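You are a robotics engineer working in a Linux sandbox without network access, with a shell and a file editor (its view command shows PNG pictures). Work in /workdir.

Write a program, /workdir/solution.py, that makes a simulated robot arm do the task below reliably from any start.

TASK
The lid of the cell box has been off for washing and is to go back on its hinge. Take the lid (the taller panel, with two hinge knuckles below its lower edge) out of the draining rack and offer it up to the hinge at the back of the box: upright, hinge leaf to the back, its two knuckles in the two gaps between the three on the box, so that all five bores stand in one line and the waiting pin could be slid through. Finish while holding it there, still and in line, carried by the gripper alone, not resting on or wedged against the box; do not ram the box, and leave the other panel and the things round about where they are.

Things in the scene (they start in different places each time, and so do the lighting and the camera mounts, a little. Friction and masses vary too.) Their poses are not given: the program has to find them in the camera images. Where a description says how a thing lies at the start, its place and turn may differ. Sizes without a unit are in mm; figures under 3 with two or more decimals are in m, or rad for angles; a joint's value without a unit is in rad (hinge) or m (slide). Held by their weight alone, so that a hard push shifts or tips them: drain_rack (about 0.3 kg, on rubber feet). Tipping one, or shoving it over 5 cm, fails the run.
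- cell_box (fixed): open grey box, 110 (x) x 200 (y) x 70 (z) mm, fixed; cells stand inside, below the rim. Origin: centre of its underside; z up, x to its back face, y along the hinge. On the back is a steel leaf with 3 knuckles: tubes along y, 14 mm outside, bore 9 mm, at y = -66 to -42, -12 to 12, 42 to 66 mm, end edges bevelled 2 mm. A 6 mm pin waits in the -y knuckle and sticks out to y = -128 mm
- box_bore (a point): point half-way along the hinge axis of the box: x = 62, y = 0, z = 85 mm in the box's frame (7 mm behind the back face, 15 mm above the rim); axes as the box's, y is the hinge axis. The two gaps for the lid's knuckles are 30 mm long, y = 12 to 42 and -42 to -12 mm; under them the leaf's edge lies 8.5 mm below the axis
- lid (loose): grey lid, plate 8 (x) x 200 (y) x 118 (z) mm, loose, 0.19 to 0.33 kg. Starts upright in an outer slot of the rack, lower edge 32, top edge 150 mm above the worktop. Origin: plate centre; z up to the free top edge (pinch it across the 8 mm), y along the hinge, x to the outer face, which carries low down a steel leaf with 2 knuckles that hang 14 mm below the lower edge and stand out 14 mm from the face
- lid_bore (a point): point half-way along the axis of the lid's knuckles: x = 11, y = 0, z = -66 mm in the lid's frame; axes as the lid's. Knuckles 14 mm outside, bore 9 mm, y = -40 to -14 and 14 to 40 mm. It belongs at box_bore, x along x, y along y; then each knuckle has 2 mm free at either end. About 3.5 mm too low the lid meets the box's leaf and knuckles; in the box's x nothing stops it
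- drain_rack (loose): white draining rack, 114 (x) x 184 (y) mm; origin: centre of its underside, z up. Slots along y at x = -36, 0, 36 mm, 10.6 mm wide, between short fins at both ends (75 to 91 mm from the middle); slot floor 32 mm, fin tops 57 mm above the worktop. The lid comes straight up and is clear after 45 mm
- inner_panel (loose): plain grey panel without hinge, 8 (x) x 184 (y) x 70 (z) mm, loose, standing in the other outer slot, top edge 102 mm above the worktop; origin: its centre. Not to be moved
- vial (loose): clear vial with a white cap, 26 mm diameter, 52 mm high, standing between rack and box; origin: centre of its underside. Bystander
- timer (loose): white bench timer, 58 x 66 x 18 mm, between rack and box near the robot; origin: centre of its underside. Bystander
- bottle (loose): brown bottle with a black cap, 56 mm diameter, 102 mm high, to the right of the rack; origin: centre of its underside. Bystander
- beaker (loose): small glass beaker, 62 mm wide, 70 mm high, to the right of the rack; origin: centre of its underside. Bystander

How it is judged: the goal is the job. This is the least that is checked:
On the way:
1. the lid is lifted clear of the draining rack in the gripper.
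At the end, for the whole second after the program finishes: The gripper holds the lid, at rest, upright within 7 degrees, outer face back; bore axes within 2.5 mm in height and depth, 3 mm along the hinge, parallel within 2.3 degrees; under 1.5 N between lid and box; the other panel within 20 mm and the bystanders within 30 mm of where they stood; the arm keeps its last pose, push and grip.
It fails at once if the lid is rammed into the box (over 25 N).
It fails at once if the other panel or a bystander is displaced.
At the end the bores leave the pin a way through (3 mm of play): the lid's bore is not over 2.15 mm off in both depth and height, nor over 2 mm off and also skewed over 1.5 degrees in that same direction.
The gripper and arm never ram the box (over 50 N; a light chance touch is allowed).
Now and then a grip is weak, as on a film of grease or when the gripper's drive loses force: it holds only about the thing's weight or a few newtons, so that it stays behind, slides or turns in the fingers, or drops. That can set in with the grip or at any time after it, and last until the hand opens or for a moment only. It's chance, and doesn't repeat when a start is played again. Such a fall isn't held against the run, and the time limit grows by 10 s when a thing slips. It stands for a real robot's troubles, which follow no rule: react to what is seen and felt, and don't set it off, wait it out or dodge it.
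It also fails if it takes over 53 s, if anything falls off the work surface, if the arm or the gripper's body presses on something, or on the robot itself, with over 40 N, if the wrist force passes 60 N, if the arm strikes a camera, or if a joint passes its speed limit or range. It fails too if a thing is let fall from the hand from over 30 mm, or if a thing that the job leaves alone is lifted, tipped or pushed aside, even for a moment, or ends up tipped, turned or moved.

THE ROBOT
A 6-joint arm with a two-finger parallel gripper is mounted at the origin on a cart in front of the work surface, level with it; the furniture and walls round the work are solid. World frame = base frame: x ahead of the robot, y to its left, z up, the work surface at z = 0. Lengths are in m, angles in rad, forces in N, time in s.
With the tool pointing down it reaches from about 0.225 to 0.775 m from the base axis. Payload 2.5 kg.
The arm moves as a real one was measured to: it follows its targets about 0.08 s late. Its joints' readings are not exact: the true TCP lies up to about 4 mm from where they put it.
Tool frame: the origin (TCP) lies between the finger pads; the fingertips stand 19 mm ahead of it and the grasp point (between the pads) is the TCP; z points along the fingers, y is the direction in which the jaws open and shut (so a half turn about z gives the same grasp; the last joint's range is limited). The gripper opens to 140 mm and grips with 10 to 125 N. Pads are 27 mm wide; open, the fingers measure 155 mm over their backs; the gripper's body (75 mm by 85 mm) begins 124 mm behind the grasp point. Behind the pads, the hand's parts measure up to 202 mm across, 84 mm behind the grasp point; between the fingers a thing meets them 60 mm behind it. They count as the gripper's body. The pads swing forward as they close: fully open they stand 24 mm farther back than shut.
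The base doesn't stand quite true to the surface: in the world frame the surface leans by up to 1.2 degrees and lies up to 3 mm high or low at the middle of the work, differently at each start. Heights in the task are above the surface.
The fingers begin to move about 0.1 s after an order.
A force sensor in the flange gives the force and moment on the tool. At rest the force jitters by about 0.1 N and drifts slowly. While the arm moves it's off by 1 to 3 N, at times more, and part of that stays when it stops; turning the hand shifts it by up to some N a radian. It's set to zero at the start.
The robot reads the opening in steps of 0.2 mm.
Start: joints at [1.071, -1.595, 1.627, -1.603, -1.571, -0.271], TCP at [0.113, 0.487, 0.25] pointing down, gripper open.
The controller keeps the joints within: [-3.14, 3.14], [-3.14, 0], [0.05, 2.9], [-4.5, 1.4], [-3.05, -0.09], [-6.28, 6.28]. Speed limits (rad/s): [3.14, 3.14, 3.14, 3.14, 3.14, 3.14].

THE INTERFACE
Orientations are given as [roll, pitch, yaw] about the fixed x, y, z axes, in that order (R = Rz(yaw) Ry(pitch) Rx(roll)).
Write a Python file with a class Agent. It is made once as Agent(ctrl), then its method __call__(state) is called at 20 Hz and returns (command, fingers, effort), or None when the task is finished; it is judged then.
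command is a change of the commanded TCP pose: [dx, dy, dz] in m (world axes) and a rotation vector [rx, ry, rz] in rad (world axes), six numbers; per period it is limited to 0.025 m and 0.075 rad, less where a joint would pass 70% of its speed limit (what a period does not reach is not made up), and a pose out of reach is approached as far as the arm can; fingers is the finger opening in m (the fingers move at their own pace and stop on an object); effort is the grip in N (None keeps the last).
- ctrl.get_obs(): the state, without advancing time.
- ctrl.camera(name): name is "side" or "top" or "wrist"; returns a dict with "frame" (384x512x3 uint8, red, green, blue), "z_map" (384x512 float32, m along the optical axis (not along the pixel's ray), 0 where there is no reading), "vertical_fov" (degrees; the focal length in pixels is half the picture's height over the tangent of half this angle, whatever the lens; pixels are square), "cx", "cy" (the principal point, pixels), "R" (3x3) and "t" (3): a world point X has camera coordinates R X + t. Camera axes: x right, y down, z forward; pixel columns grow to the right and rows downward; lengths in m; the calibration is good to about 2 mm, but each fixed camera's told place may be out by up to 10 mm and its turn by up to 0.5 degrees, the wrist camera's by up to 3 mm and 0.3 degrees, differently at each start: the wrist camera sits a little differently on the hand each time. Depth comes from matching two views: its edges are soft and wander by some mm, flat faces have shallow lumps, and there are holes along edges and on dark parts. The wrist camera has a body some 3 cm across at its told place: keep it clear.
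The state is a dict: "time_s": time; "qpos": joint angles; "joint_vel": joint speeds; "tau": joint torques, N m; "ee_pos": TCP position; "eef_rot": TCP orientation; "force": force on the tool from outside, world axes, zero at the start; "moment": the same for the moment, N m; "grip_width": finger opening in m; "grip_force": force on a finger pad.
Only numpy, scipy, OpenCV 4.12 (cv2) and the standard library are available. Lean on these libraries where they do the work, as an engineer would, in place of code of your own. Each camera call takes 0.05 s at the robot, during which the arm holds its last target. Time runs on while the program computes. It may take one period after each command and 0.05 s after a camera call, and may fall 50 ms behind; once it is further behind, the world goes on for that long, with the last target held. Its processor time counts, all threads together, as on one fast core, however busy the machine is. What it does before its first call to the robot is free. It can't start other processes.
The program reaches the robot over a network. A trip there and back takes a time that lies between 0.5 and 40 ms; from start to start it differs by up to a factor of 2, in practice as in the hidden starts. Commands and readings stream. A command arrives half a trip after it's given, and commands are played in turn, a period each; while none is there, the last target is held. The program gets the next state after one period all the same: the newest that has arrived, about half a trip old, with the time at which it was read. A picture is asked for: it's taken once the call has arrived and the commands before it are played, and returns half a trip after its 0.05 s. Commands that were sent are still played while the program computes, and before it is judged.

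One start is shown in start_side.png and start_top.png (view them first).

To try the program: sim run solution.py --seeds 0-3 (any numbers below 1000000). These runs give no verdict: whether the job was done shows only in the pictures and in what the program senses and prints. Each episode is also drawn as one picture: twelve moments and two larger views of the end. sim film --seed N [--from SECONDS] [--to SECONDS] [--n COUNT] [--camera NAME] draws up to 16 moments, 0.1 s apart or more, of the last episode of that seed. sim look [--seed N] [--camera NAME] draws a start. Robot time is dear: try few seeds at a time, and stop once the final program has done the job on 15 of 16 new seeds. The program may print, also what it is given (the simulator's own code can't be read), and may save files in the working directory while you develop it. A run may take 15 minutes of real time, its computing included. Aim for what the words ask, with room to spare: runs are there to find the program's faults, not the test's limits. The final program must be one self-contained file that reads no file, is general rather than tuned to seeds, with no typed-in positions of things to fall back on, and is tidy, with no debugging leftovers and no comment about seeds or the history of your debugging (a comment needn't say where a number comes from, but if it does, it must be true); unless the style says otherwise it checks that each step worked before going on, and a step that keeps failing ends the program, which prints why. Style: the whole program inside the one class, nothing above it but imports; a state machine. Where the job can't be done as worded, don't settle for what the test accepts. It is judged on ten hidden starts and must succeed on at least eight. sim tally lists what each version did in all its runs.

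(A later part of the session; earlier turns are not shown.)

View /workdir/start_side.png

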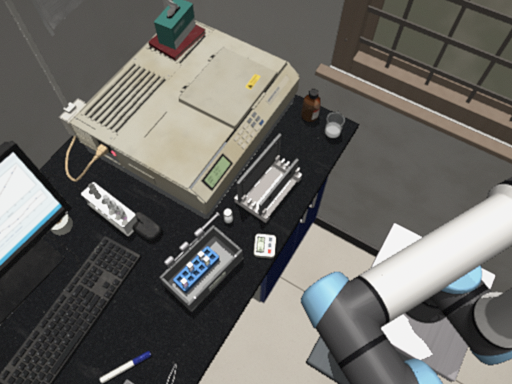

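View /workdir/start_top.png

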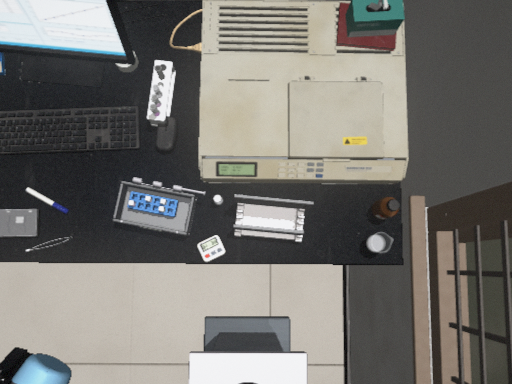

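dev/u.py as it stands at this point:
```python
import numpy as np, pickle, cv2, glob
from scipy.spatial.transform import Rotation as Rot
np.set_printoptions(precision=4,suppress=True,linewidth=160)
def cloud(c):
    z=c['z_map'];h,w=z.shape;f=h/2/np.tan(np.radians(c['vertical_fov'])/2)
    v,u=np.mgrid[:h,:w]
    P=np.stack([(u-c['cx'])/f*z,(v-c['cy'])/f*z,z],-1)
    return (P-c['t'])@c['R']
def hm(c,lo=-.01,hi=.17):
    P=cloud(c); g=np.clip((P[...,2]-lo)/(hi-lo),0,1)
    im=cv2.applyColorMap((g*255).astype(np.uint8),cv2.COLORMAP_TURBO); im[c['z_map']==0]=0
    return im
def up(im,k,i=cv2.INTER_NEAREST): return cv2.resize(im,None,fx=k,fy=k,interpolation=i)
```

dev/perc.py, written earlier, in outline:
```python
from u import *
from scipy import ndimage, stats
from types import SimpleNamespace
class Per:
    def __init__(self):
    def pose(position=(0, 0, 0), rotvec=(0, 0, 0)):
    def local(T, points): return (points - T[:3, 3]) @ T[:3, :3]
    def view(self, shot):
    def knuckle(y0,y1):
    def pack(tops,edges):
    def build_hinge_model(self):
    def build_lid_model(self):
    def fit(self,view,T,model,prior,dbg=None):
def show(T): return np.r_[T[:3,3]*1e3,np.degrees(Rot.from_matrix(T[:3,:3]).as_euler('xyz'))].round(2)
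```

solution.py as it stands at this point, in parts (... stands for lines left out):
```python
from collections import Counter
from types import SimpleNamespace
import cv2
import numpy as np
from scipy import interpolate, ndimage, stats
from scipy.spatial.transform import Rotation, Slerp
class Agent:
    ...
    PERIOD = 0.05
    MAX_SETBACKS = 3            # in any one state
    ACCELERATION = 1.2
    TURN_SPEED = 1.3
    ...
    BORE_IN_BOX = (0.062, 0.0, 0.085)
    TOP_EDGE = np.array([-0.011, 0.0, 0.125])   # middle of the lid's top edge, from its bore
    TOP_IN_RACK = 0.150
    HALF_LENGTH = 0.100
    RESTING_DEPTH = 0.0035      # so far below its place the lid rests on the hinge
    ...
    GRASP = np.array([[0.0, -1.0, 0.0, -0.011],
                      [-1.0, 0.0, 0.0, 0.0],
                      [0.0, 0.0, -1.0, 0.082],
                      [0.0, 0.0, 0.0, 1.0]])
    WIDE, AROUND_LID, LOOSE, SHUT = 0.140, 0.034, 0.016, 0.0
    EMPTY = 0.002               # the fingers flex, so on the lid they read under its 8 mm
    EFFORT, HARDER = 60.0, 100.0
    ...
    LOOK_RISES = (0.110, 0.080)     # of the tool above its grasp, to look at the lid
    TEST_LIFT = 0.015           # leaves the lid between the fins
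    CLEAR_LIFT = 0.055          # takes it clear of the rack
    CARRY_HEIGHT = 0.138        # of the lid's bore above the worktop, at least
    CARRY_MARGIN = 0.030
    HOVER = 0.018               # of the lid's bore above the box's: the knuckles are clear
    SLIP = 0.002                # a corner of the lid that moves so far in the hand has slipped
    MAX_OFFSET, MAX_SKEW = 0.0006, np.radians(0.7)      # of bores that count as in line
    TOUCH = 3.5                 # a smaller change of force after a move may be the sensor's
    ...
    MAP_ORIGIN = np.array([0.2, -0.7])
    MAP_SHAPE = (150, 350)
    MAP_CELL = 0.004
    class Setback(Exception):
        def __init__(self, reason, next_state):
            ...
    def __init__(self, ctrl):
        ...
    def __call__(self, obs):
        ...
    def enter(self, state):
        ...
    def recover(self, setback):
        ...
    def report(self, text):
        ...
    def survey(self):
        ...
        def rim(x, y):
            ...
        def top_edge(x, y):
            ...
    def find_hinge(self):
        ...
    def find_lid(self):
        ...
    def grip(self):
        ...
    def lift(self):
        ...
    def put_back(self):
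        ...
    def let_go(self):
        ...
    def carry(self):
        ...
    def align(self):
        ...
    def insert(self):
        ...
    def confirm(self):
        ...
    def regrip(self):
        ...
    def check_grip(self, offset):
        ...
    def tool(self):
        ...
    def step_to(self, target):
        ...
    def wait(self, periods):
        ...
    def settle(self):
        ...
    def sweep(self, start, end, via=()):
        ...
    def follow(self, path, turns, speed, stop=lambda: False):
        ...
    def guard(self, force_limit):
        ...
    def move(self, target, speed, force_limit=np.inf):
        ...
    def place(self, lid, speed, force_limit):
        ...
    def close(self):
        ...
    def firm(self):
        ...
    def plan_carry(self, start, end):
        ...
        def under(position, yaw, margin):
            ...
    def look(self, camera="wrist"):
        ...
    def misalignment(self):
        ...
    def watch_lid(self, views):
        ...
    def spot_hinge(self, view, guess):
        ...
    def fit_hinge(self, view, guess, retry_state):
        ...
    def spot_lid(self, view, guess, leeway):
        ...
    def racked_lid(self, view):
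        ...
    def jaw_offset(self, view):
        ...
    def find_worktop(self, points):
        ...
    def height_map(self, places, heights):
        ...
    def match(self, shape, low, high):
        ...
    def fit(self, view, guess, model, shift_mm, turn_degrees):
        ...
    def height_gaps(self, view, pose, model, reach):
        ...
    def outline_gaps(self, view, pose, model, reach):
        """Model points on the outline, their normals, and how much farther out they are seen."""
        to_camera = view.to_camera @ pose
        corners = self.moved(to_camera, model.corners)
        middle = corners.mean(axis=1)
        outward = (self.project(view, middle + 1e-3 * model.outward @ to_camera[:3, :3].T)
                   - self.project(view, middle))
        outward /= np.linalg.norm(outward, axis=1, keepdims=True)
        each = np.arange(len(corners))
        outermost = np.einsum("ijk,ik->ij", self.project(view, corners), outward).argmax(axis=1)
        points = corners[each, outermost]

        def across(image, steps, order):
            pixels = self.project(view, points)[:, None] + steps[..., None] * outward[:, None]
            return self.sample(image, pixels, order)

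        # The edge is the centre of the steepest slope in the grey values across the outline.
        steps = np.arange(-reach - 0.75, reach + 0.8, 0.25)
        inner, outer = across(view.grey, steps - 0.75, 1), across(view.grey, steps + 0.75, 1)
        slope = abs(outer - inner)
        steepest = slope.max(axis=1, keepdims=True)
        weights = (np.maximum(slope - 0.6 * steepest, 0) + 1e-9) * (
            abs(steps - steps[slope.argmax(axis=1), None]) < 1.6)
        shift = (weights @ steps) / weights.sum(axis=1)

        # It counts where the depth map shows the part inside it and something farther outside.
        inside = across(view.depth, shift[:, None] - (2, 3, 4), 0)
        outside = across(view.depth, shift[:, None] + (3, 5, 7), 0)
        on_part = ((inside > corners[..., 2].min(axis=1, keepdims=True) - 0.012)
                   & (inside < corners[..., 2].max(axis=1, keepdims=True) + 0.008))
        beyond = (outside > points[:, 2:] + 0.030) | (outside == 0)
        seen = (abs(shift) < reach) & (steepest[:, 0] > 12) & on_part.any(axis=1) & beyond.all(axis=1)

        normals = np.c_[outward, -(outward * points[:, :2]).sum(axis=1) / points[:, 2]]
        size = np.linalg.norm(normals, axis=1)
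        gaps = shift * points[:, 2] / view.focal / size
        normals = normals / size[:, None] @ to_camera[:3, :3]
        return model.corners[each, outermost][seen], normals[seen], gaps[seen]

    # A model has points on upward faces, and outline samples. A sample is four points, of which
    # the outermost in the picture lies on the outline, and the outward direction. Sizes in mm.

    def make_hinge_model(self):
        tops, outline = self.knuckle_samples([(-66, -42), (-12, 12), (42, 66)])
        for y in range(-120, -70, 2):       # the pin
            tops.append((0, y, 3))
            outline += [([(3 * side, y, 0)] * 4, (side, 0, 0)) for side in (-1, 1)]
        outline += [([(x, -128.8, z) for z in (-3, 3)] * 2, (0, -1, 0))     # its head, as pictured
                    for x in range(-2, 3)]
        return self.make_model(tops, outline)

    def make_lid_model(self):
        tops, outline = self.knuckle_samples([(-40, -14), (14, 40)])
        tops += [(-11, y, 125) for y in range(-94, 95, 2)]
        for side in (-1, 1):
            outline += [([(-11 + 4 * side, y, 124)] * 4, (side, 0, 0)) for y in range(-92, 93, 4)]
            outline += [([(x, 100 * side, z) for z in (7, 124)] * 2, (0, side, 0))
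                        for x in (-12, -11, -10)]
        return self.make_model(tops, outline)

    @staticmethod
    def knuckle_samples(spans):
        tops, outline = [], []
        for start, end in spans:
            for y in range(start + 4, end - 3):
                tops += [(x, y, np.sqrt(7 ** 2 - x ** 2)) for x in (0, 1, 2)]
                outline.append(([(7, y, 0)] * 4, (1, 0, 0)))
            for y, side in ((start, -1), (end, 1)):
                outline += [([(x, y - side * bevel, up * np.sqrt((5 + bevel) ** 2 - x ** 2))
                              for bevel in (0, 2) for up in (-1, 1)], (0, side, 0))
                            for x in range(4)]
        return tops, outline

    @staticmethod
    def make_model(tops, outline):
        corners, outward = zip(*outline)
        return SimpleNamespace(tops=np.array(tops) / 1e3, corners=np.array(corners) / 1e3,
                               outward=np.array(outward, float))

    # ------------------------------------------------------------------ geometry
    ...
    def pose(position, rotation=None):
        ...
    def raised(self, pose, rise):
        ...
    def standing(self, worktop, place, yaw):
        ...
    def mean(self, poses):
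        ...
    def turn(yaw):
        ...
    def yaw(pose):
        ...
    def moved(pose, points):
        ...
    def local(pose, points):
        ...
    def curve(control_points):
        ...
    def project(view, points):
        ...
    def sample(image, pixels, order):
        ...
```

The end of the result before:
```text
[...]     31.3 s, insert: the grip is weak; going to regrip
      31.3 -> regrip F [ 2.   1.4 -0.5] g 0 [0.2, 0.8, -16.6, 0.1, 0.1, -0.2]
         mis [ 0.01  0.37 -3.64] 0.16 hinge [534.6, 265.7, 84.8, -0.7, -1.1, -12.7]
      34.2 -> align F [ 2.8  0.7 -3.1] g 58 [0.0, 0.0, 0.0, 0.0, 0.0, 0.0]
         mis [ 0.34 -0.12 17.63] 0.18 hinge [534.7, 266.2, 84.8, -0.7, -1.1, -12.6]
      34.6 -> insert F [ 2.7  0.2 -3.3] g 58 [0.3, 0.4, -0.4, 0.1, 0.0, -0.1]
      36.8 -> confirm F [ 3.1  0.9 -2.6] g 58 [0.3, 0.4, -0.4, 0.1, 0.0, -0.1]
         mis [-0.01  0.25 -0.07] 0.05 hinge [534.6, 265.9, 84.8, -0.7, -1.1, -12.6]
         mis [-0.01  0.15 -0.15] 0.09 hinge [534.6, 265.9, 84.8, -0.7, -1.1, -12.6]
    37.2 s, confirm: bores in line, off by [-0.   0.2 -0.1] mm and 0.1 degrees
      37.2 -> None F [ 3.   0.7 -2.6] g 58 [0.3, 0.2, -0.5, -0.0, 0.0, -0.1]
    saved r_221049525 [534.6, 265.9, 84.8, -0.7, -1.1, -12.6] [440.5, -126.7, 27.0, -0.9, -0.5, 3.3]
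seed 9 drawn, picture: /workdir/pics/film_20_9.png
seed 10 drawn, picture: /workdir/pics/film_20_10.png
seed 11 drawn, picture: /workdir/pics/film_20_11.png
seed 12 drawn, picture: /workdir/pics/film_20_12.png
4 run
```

```bash
cd /workdir/dev; cat > ins.py <<'E'
import sys; sys.path.insert(0,'..')
from u import *
from solution import Agent
from perc import show
class C:
    def camera(s,n): return s.shot
d=pickle.load(open('../data/r_221049525.pkl','rb')); c=C(); a=Agent(c)
a.racked=a.pose(np.array([440.5,-126.7,27.0])/1e3,Rot.from_euler('xyz',[-.9,-.5,3.3],degrees=True))
R0=a.racked.copy(); ims=[]
of=a.fit
def fit(view,g,m,s,t):
    r=of(view,g,m,s,t); P,N,G=a.outline_gaps(view,r[0],m,2.)
    k=abs(N[:,1])>.5
    print('   guess',show(np.linalg.inv(R0)@g),'fit',show(np.linalg.inv(R0)@r[0]),[(round(p[1]*1e3),round(x*1e3,1)) for p,x in zip(P[k],G[k])]); return r
a.fit=fit
for i,(st,o,sh) in enumerate(d['shots'][:24]):
    c.shot=sh;a.obs=o;v=a.look()
    print(i,st,o['time_s'])
    if st=='find_lid': a.racked=a.racked_lid(v)
    if st=='lift': a.held=np.linalg.inv(a.GRASP); a.watch_lid([v])
    if i in (2,3,4,8,9): ims.append(np.vstack([up(sh['frame'][:,190:320,::-1],3)]))
cv2.imwrite('../pics/a0.png',np.hstack(ims))
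E
python3 ins.py
```

View /workdir/pics/a0.png

```text
0 survey 0.05
1 find_hinge 3.6
2 find_lid 5.6583
   guess [-0.54  0.05 -0.15 -0.06 -0.01 -0.65] fit [-1.01 -1.09  0.08  0.02 -0.01 -0.2 ] [(-100, np.float64(-0.0)), (-100, np.float64(-0.1)), (-100, np.float64(-0.1)), (100, np.float64(-0.1)), (100, np.float64(-0.1)), (100, np.float64(-0.1))]
3 find_lid 6.3167
   guess [-0.73 -0.07  0.13  0.09 -0.01 -0.51] fit [-0.75 -0.61  0.06  0.16 -0.01 -0.  ] [(-100, np.float64(-0.1)), (-100, np.float64(-0.0)), (-100, np.float64(-0.1)), (100, np.float64(-0.0)), (100, np.float64(-0.0)), (100, np.float64(-0.1))]
4 lift 8.9333
   guess [-0.86  0.32 14.91  0.18  0.02 -0.21] fit [-0.56  2.07 15.09  0.49  0.07 -0.12] [(-14, np.float64(0.1)), (-14, np.float64(0.2)), (-14, np.float64(0.3))]
8.9 s, survey: the lid slipped by 2.1 mm
5 put_back 8.9333
6 find_lid 11.9
   guess [-0.72  0.57  0.26  0.26 -0.   -0.45] fit [-0.7  -0.4   0.11  0.2  -0.   -0.06] [(-100, np.float64(-0.1)), (-100, np.float64(-0.1)), (-100, np.float64(-0.1)), (100, np.float64(-0.1)), (100, np.float64(-0.1)), (100, np.float64(-0.2))]
7 find_lid 12.5167
   guess [-0.67  0.68  0.32  0.24 -0.01 -0.35] fit [-0.5  -0.45  0.18  0.08 -0.01  0.  ] [(-100, np.float64(-0.1)), (-100, np.float64(-0.1)), (-100, np.float64(-0.1)), (100, np.float64(-0.0)), (100, np.float64(-0.1)), (100, np.float64(-0.2))]
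8 lift 15.125
   guess [-0.6   0.61 14.85  0.13  0.02 -0.21] fit [-0.47  2.54 14.97  0.16  0.16 -0.09] [(-14, np.float64(-0.1)), (-14, np.float64(-0.1)), (-14, np.float64(-0.0)), (-14, np.float64(0.3))]
15.1 s, survey: the lid slipped by 2.8 mm
9 put_back 15.125
10 find_lid 18.0417
   guess [-0.4   0.6   0.14  0.1  -0.01 -0.34] fit [-0.36 -0.01 -0.02  0.22 -0.01 -0.06] [(-100, np.float64(-0.0)), (-100, np.float64(-0.1)), (-100, np.float64(-0.0)), (100, np.float64(-0.0)), (100, np.float64(-0.0)), (100, np.float64(-0.1))]
11 find_lid 18.7
   guess [-0.23  1.12  0.43  0.32 -0.01 -0.42] fit [-0.21 -0.02  0.21  0.18 -0.01 -0.  ] [(-100, np.float64(-0.2)), (-100, np.float64(-0.2)), (-100, np.float64(-0.2)), (100, np.float64(-0.1)), (100, np.float64(-0.2)), (100, np.float64(-0.3))]
12 lift 21.3083
   guess [-0.38  1.03 14.91  0.19  0.02 -0.09] fit [-0.28  2.88 14.98  0.27  0.21 -0.12] [(-14, np.float64(-0.0)), (-14, np.float64(-0.0)), (-14, np.float64(0.1)), (-14, np.float64(0.5))]
21.3 s, survey: the lid slipped by 2.7 mm
13 put_back 21.3083
14 find_lid 24.225
   guess [ 0.01  1.19  0.29  0.29 -0.01 -0.45] fit [-0.07  0.14  0.03  0.16 -0.01 -0.08] [(-100, np.float64(0.0)), (-100, np.float64(-0.0)), (-100, np.float64(-0.0)), (100, np.float64(0.1)), (100, np.float64(-0.0)), (100, np.float64(-0.1))]
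15 find_lid 24.8833
   guess [-0.06  0.96  0.21  0.12 -0.02 -0.42] fit [ 0.01  0.01  0.04  0.03 -0.02  0.03] [(-100, np.float64(-0.1)), (-100, np.float64(-0.0)), (-100, np.float64(-0.1)), (100, np.float64(-0.0)), (100, np.float64(-0.1)), (100, np.float64(-0.1))]
16 lift 27.5
   guess [-0.21  1.32 15.02  0.25  0.01 -0.03] fit [-0.42  0.72 14.8   0.12  0.37 -0.11] [(-100, np.float64(0.0)), (-100, np.float64(-0.0)), (-100, np.float64(-0.0))]
17 carry 29.3083
18 align 30.2667
19 align 30.2667
20 insert 31.2833
21 insert 31.2833
22 regrip 31.7
23 regrip 31.7
```

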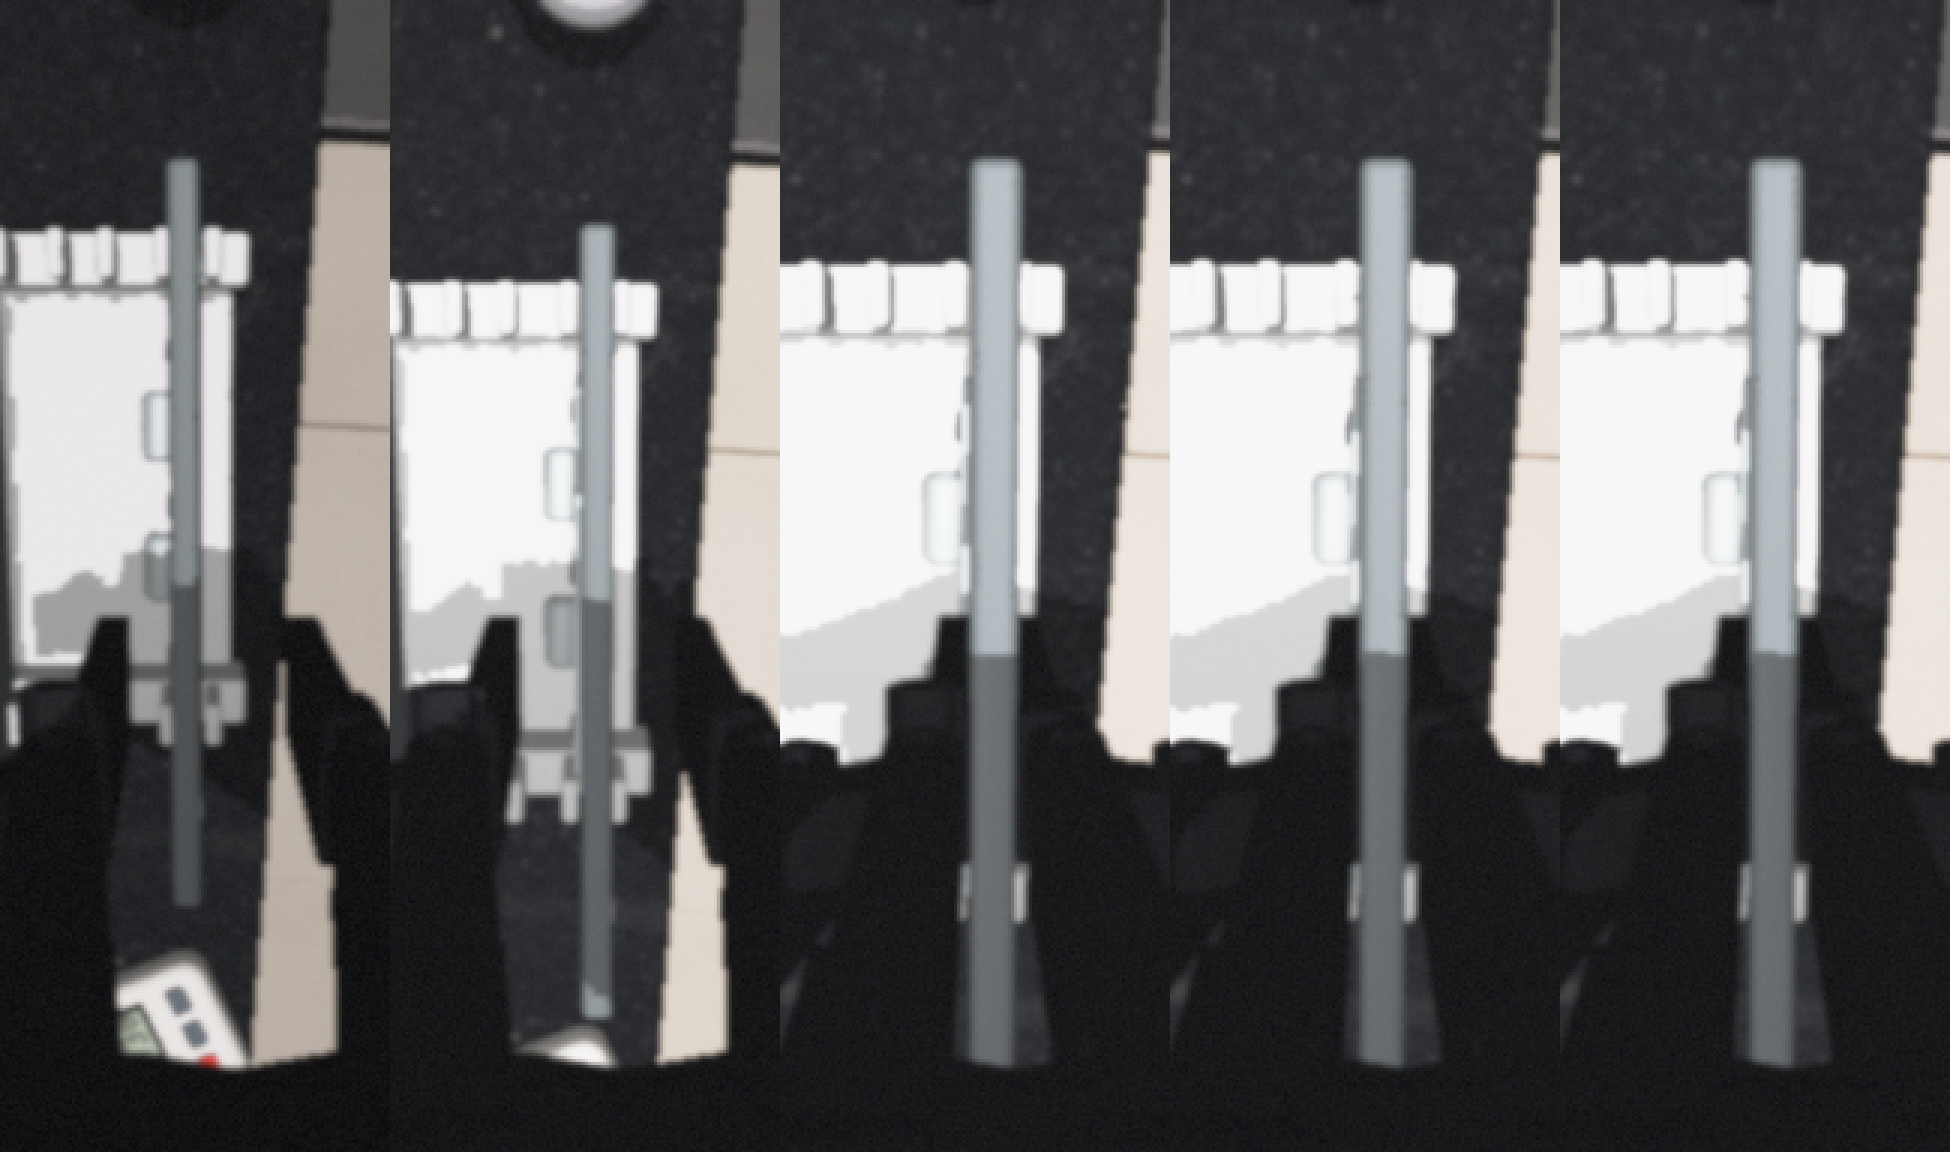

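```bash
cd /workdir; python3 - <<'E'
s=open('solution.py').read()
def rep(a,b):
    global s
    assert s.count(a)==1,a
    s=s.replace(a,b)
def span(a,b,new):
    global s
    i=s.index(a); j=s.index(b,i); s=s[:i]+new+s[j:]
span("        # It counts where the depth","        normals = np.c_[outward",'''        # It counts if it parts two shades, with the part inside and something farther outside.
        shades = across(view.grey, shift[:, None] + (-2.5, 2.5), 1)
        inside = across(view.depth, shift[:, None] - (2, 3, 4), 0)
        outside = across(view.depth, shift[:, None] + (3, 5, 7), 0)
        on_part = ((inside > corners[..., 2].min(axis=1, keepdims=True) - 0.012)
                   & (inside < corners[..., 2].max(axis=1, keepdims=True) + 0.008))
        beyond = (outside > points[:, 2:] + 0.030) | (outside == 0)
        seen = ((abs(shift) < reach) & (np.ptp(shades, axis=1) > 25)
                & on_part.any(axis=1) & beyond.all(axis=1))

''')
rep('''        inner, outer = across(view.grey, steps - 0.75, 1), across(view.grey, steps + 0.75, 1)
        slope = abs(outer - inner)
        steepest = slope.max(axis=1, keepdims=True)
        weights = (np.maximum(slope - 0.6 * steepest, 0) + 1e-9) * (
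            abs(steps - steps[slope.argmax(axis=1), None]) < 1.6)
''','''        slope = abs(across(view.grey, steps + 0.75, 1) - across(view.grey, steps - 0.75, 1))
        weights = np.maximum(slope - 0.6 * slope.max(axis=1, keepdims=True), 1e-6)
        weights *= abs(steps - steps[slope.argmax(axis=1), None]) < 1.6
''')
span("    def make_hinge_model","    @staticmethod\n    def make_model",'''    def make_hinge_model(self):
        spans = (-66, -42), (-12, 12), (42, 66)
        tops, outline = self.knuckle_samples(spans)
        for span in spans:                  # the knuckles' bevelled ends
            for y, side in zip(span, (-1, 1)):
                outline += [([(x, y - side * bevel, up * np.sqrt((5 + bevel) ** 2 - x ** 2))
                              for bevel in (0, 2) for up in (-1, 1)], (0, side, 0))
                            for x in range(4)]
        for y in range(-120, -70, 2):       # the pin
            tops.append((0, y, 3))
            outline += [([(3 * side, y, 0)] * 4, (side, 0, 0)) for side in (-1, 1)]
        for x in range(-2, 3):              # the end of its head, where the pictures show it
            outline.append(([(x, -128.8, z) for z in (-3, 3)] * 2, (0, -1, 0)))
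        return self.make_model(tops, outline)

    def make_lid_model(self):
        tops, outline = self.knuckle_samples([(-40, -14), (14, 40)])
        tops += [(-11, y, 125) for y in range(-94, 95, 2)]
        for side in (-1, 1):                # the sides of the top edge, and the plate's ends
            outline += [([(-11 + 4 * side, y, 124)] * 4, (side, 0, 0)) for y in range(-92, 93, 4)]
            outline += [([(x, 100 * side, z) for z in (7, 124)] * 2, (0, side, 0))
                        for x in np.linspace(-12.5, -9.5, 5)]
        return self.make_model(tops, outline)

    @staticmethod
    def knuckle_samples(spans):
        stations = [y for start, end in spans for y in range(start + 4, end - 3)]
        return ([(x, y, np.sqrt(7 ** 2 - x ** 2)) for y in stations for x in (0, 1, 2)],
                [([(7, y, 0)] * 4, (1, 0, 0)) for y in stations])

''')
open('solution.py','w').write(s)
E
cd dev; cat > reg.py <<'E'
import sys; sys.path.insert(0,'..')
from u import *
from solution import Agent
from perc import show
class C:
    def camera(s,n): return s.shot
for f in sorted(glob.glob('../data/r_*.pkl'))[int(sys.argv[1]):]:
    d=pickle.load(open(f,'rb')); c=C(); a=Agent(c); a.report=lambda t:None
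    c.shot=d['shots'][0][2]; a(d['tr'][0][1]); a(d['tr'][0][1]); print(f)
    of=a.fit; cnt=[]
    def fit(view,g,m,s,t):
        r=of(view,g,m,s,t); P,N,G=a.outline_gaps(view,r[0],m,2.); k=abs(N[:,1])>.5
        cnt.append('n%d kx%d end%d'%(r[1],(P[:,0]>.0069).sum(),(abs(P[k,1])>.09).sum())+(' pin%.2f'%(1e3*G[k&(P[:,1]<-.12)].mean()) if (k&(P[:,1]<-.12)).any() else '')); return r
    a.fit=fit; last=None
    for st,o,sh in d['shots'][1:]:
        c.shot=sh;a.obs=o;v=a.look(); cnt.clear()
        try:
            if st=='find_hinge':
                r=a.spot_hinge(v,a.hinge); h=a.fit_hinge(v,r,None); a.racked[:2,3]+=(h-a.hinge)[:2,3]; a.hinge=H=h; print('  hinge spot err',show(np.linalg.inv(h)@r),cnt)
            elif st=='find_lid': a.racked=a.racked_lid(v); a.held=np.linalg.inv(a.GRASP)
            else:
                a.watch_lid([v])
                x=''
                if st in('align','confirm','insert','regrip'): a.hinge=a.fit_hinge(v,a.hinge,None); x=show(np.linalg.inv(H)@a.hinge)[[0,1,2,5]]
                if st!=last: print('  ',st,show(a.GRASP@a.held),x,cnt)
        except a.Setback as e: print('  ',st,e)
        last=st
E
python3 reg.py 0
```

```text
../data/r_220749555.pkl
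  hinge spot err [-0.59 -1.17  0.11  0.   -0.    0.1 ] ['n109 kx51 end5 pin0.01']
   lift [ 0.33  0.69 -7.89  0.22 -0.14 -0.  ]  ['n55 kx22 end5']
   carry [ 0.36  0.67 -7.87  0.24 -0.15 -0.04]  ['n55 kx23 end5']
   align [ 0.37  0.61 -7.76  0.21 -0.19 -0.03] [ 0.43  0.03 -0.09 -0.2 ] ['n49 kx21 end5', 'n64 kx34 end5 pin0.04']
   confirm [ 0.37  0.54 -7.88  0.19 -0.18 -0.03] [ 0.21  0.12 -0.02 -0.07] ['n49 kx22 end5', 'n64 kx34 end5 pin0.02']
../data/r_220751868.pkl
  hinge spot err [-0.33 -1.48  0.55 -0.01 -0.   -0.36] ['n110 kx51 end5 pin-0.34']
   lift [-1.16  0.61 -8.28  0.16  0.28 -0.17]  ['n52 kx19 end5']
   carry [-0.97  0.3  -8.44  0.02  0.19 -0.24]  ['n40 kx19 end5']
   align [-0.99  0.28 -8.18 -0.03  0.2  -0.31] [ 0.2   0.32  0.13 -0.11] ['n47 kx19 end5', 'n65 kx34 end5 pin0.01']
   confirm [-0.96  0.04 -8.31 -0.13  0.18 -0.31] [ 0.17  0.17  0.1  -0.01] ['n46 kx19 end5', 'n68 kx34 end5 pin0.03']
../data/r_220768032.pkl
  hinge spot err [-0.62 -0.94  0.01 -0.   -0.    0.02] ['n114 kx51 end5 pin-0.08']
   lift [ -0.41   0.23 -20.41  -0.     0.21   0.02]  ['n36 kx0 end5']
   put_back [ -0.72   0.03 -20.66  -0.05   0.38   0.01]  ['n35 kx0 end5']
   lift [-0.14  0.02 -7.88 -0.15  0.09  0.02]  ['n37 kx1 end5']
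   carry [-0.07  0.26 -8.06 -0.01  0.1   0.13]  ['n41 kx19 end5']
   align [ 0.07  0.25 -7.89 -0.    0.01 -0.02] [-0.01  0.04 -0.17  0.08] ['n50 kx19 end5', 'n64 kx34 end5 pin0.04']
   confirm [-0.    0.23 -8.04 -0.01  0.05  0.19] [-0.05 -0.04 -0.07  0.1 ] ['n43 kx19 end5', 'n65 kx34 end5 pin-0.00']
../data/r_220927146.pkl
  hinge spot err [-0.42 -2.21  0.43  0.   -0.   -0.02] ['n113 kx51 end5 pin-0.14']
   lift [ 0.77  0.57 -0.25 -0.01  0.14 -0.12]  ['n62 kx19 end5']
   carry [ 0.48  0.85 -0.18  0.11  0.35  0.16]  ['n51 kx19 end5']
   align [ 0.71  0.5  -0.3  -0.06  0.19 -0.1 ] [-0.05  0.06  0.06  0.16] ['n46 kx19 end5', 'n65 kx34 end5 pin0.05']
   insert [  0.25   2.23 -20.21   0.14   0.27   0.05] [ 0.08  0.04  0.04 -0.05] ['n47 kx19 end5', 'n67 kx34 end5 pin0.05']
   regrip [  0.26   3.22 -20.28   0.15   0.28   0.02] [ 0.05 -0.11  0.07 -0.02] ['n46 kx19 end5', 'n65 kx32 end5 pin0.01']
   confirm [ 0.65  1.52 -0.32  0.1   0.2  -0.12] [ 0.01 -0.08  0.    0.13] ['n42 kx20 end5', 'n65 kx34 end5 pin0.00']
../data/r_220931016.pkl
  hinge spot err [-0.5  -1.01  0.51  0.   -0.   -0.01] ['n108 kx51 end5 pin-0.59']
   lift [ 0.77  1.12 -0.2   0.29  0.05  0.17]  ['n39 kx0 end5']
   carry [ 0.38  0.86 -0.19  0.21  0.3   0.19]  ['n46 kx19 end5']
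   align [ -0.1    1.16 -49.99   0.06   0.42   0.32] [ 0.15  0.49  0.2  -0.14] ['n54 kx19 end5', 'n67 kx34 end5 pin0.05']
   confirm [ -0.51   1.17 -53.63   0.02   0.66   0.6 ] [ 0.22  0.45 -0.12 -0.17] ['n52 kx19 end5', 'n67 kx34 end5 pin0.04']
   regrip [ -0.96   1.28 -53.64  -0.01   0.96   1.1 ] [ 0.14  0.54  0.05 -0.11] ['n67 kx19 end5', 'n68 kx34 end5 pin0.15']
   confirm [ 0.14  0.24 -0.36 -0.1   0.5   0.33] [ 0.07  0.85  0.25 -0.15] ['n46 kx19 end5', 'n65 kx34 end5 pin0.05']
../data/r_220931579.pkl
  hinge spot err [-0.57 -2.05  0.15 -0.    0.   -0.03] ['n113 kx51 end5 pin0.05']
   lift [-0.83  0.47  0.21  0.    0.01  0.03]  ['n68 kx21 end5']
   carry [-0.76  0.18  0.05 -0.13  0.06  0.15]  ['n59 kx21 end5']
   align [-0.73  0.52  0.09  0.04  0.02  0.08] [ 0.25 -0.13 -0.07 -0.06] ['n65 kx21 end5', 'n68 kx34 end5 pin0.04']
   confirm [-0.75  0.76  0.16  0.17  0.06  0.13] [-0.09  0.01 -0.02  0.14] ['n65 kx21 end5', 'n67 kx34 end5 pin0.01']
   regrip [-1.18  0.6  -3.97  0.18  0.26  0.27] [-0.08  0.04 -0.    0.12] ['n65 kx22 end5', 'n65 kx34 end5 pin0.07']
   insert [-0.75 -0.2  -0.33  0.06  0.04  0.1 ] [-0.04 -0.07 -0.03  0.13] ['n66 kx23 end5', 'n69 kx34 end5 pin0.03']
   align [-0.73  0.03 -0.24  0.18  0.03  0.03] [ 0.22 -0.07  0.05 -0.06] ['n68 kx22 end5', 'n64 kx34 end5 pin0.05']
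   confirm [-0.77 -0.6  -0.42 -0.17  0.07  0.1 ] [-0.07 -0.07  0.14  0.12] ['n66 kx22 end5', 'n69 kx34 end5 pin-0.04']
../data/r_221021293.pkl
  hinge spot err [-0.31 -1.59 -0.03 -0.   -0.   -0.03] ['n113 kx51 end5 pin0.03']
   lift [-1.65  1.08  0.37  0.25  0.32  0.06]  ['n49 kx19 end5']
   carry [-1.39  1.73 -7.79  0.25  0.23  0.08]  ['n56 kx22 end5']
   align [-1.38  1.48 -7.87  0.13  0.21 -0.02] [ 0.11 -0.34 -0.29  0.  ] ['n56 kx22 end5', 'n66 kx34 end5 pin0.03']
   confirm [-1.41  1.58 -7.86  0.17  0.22  0.03] [ 0.15 -0.12 -0.14  0.05] ['n60 kx22 end5', 'n68 kx34 end5 pin0.00']
../data/r_221025670.pkl
  hinge spot err [-1.22 -0.39  0.38  0.   -0.    1.59] ['n116 kx51 end5 pin-0.07']
   put_back [-1.2   0.52 -8.67  0.04  0.12 -0.2 ]  ['n46 kx0 end5']
   lift [-1.    0.67 -0.12  0.09  0.14 -0.13]  ['n42 kx0 end5']
   carry [-1.11  0.48 -0.25 -0.05  0.14 -0.21]  ['n51 kx21 end5']
   align [-1.09  0.99 -0.14  0.21  0.17 -0.23] [-0.06 -0.02  0.2   0.12] ['n54 kx22 end5', 'n67 kx34 end5 pin0.04']
   confirm [-1.09  0.83  0.01  0.13  0.15 -0.25] [-0.11  0.09  0.06  0.23] ['n54 kx23 end5', 'n64 kx34 end5 pin0.00']
../data/r_221029317.pkl
  hinge spot err [-0.91 -2.01  0.52  0.   -0.    0.21] ['n115 kx51 end5 pin-0.25']
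   lift [1.75 1.17 0.02 0.27 0.11 0.1 ]  ['n40 kx0 end5']
   carry the lid has left the hand
   lift [1.86 0.89 0.13 0.2  0.05 0.17]  ['n38 kx0 end5']
   carry [1.91 0.71 0.01 0.14 0.03 0.06]  ['n42 kx19 end5']
   align [ 1.91  0.53 -0.03  0.05  0.04  0.04] [0.12 0.14 0.22 0.1 ] ['n40 kx19 end5', 'n65 kx34 end5 pin-0.05']
   confirm [1.87 0.66 0.06 0.1  0.07 0.11] [0.   0.34 0.25 0.1 ] ['n44 kx19 end5', 'n65 kx34 end5 pin-0.03']
../data/r_221049525.pkl
  hinge spot err [-0.75 -1.28  0.26  0.   -0.    0.18] ['n110 kx51 end5 pin-0.08']
   lift [-0.15  0.44  0.16 -0.04  0.31 -0.12]  ['n43 kx0 end5']
   put_back [-0.41  0.49  0.07 -0.    0.41 -0.12]  ['n42 kx0 end5']
   lift [-0.03  0.74  0.09  0.13  0.23 -0.09]  ['n44 kx0 end5']
   put_back [-0.04  0.65  0.    0.08  0.24 -0.11]  ['n44 kx0 end5']
   lift [-0.42  0.31  0.01 -0.08  0.42 -0.11]  ['n45 kx0 end5']
   put_back [ 0.18  0.73  0.13  0.13  0.14 -0.13]  ['n43 kx0 end5']
   lift [-0.06  0.62  0.09  0.1   0.27 -0.14]  ['n42 kx0 end5']
   carry [ 0.34  0.56  0.06  0.07  0.06 -0.07]  ['n49 kx19 end5']
   align [ 0.36  0.63  0.11  0.14  0.02 -0.15] [ 0.1  -0.01  0.05  0.01] ['n48 kx20 end5', 'n65 kx34 end5 pin0.06']
   insert [  0.18   0.85 -16.63   0.16   0.07  -0.2 ] [0.08 0.05 0.19 0.  ] ['n50 kx19 end5', 'n65 kx33 end5 pin-0.05']
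   regrip [  0.19   0.95 -16.95   0.21   0.09  -0.3 ] [ 0.07 -0.07  0.1   0.03] ['n48 kx19 end5', 'n64 kx32 end5 pin0.06']
   align [ 0.36  0.39 -0.4   0.07  0.05 -0.12] [0.05 0.42 0.08 0.07] ['n49 kx20 end5', 'n65 kx34 end5 pin-0.02']
   confirm [ 0.35  0.23 -0.52 -0.01  0.03 -0.12] [0.04 0.11 0.17 0.05] ['n48 kx19 end5', 'n65 kx34 end5 pin0.02']
```

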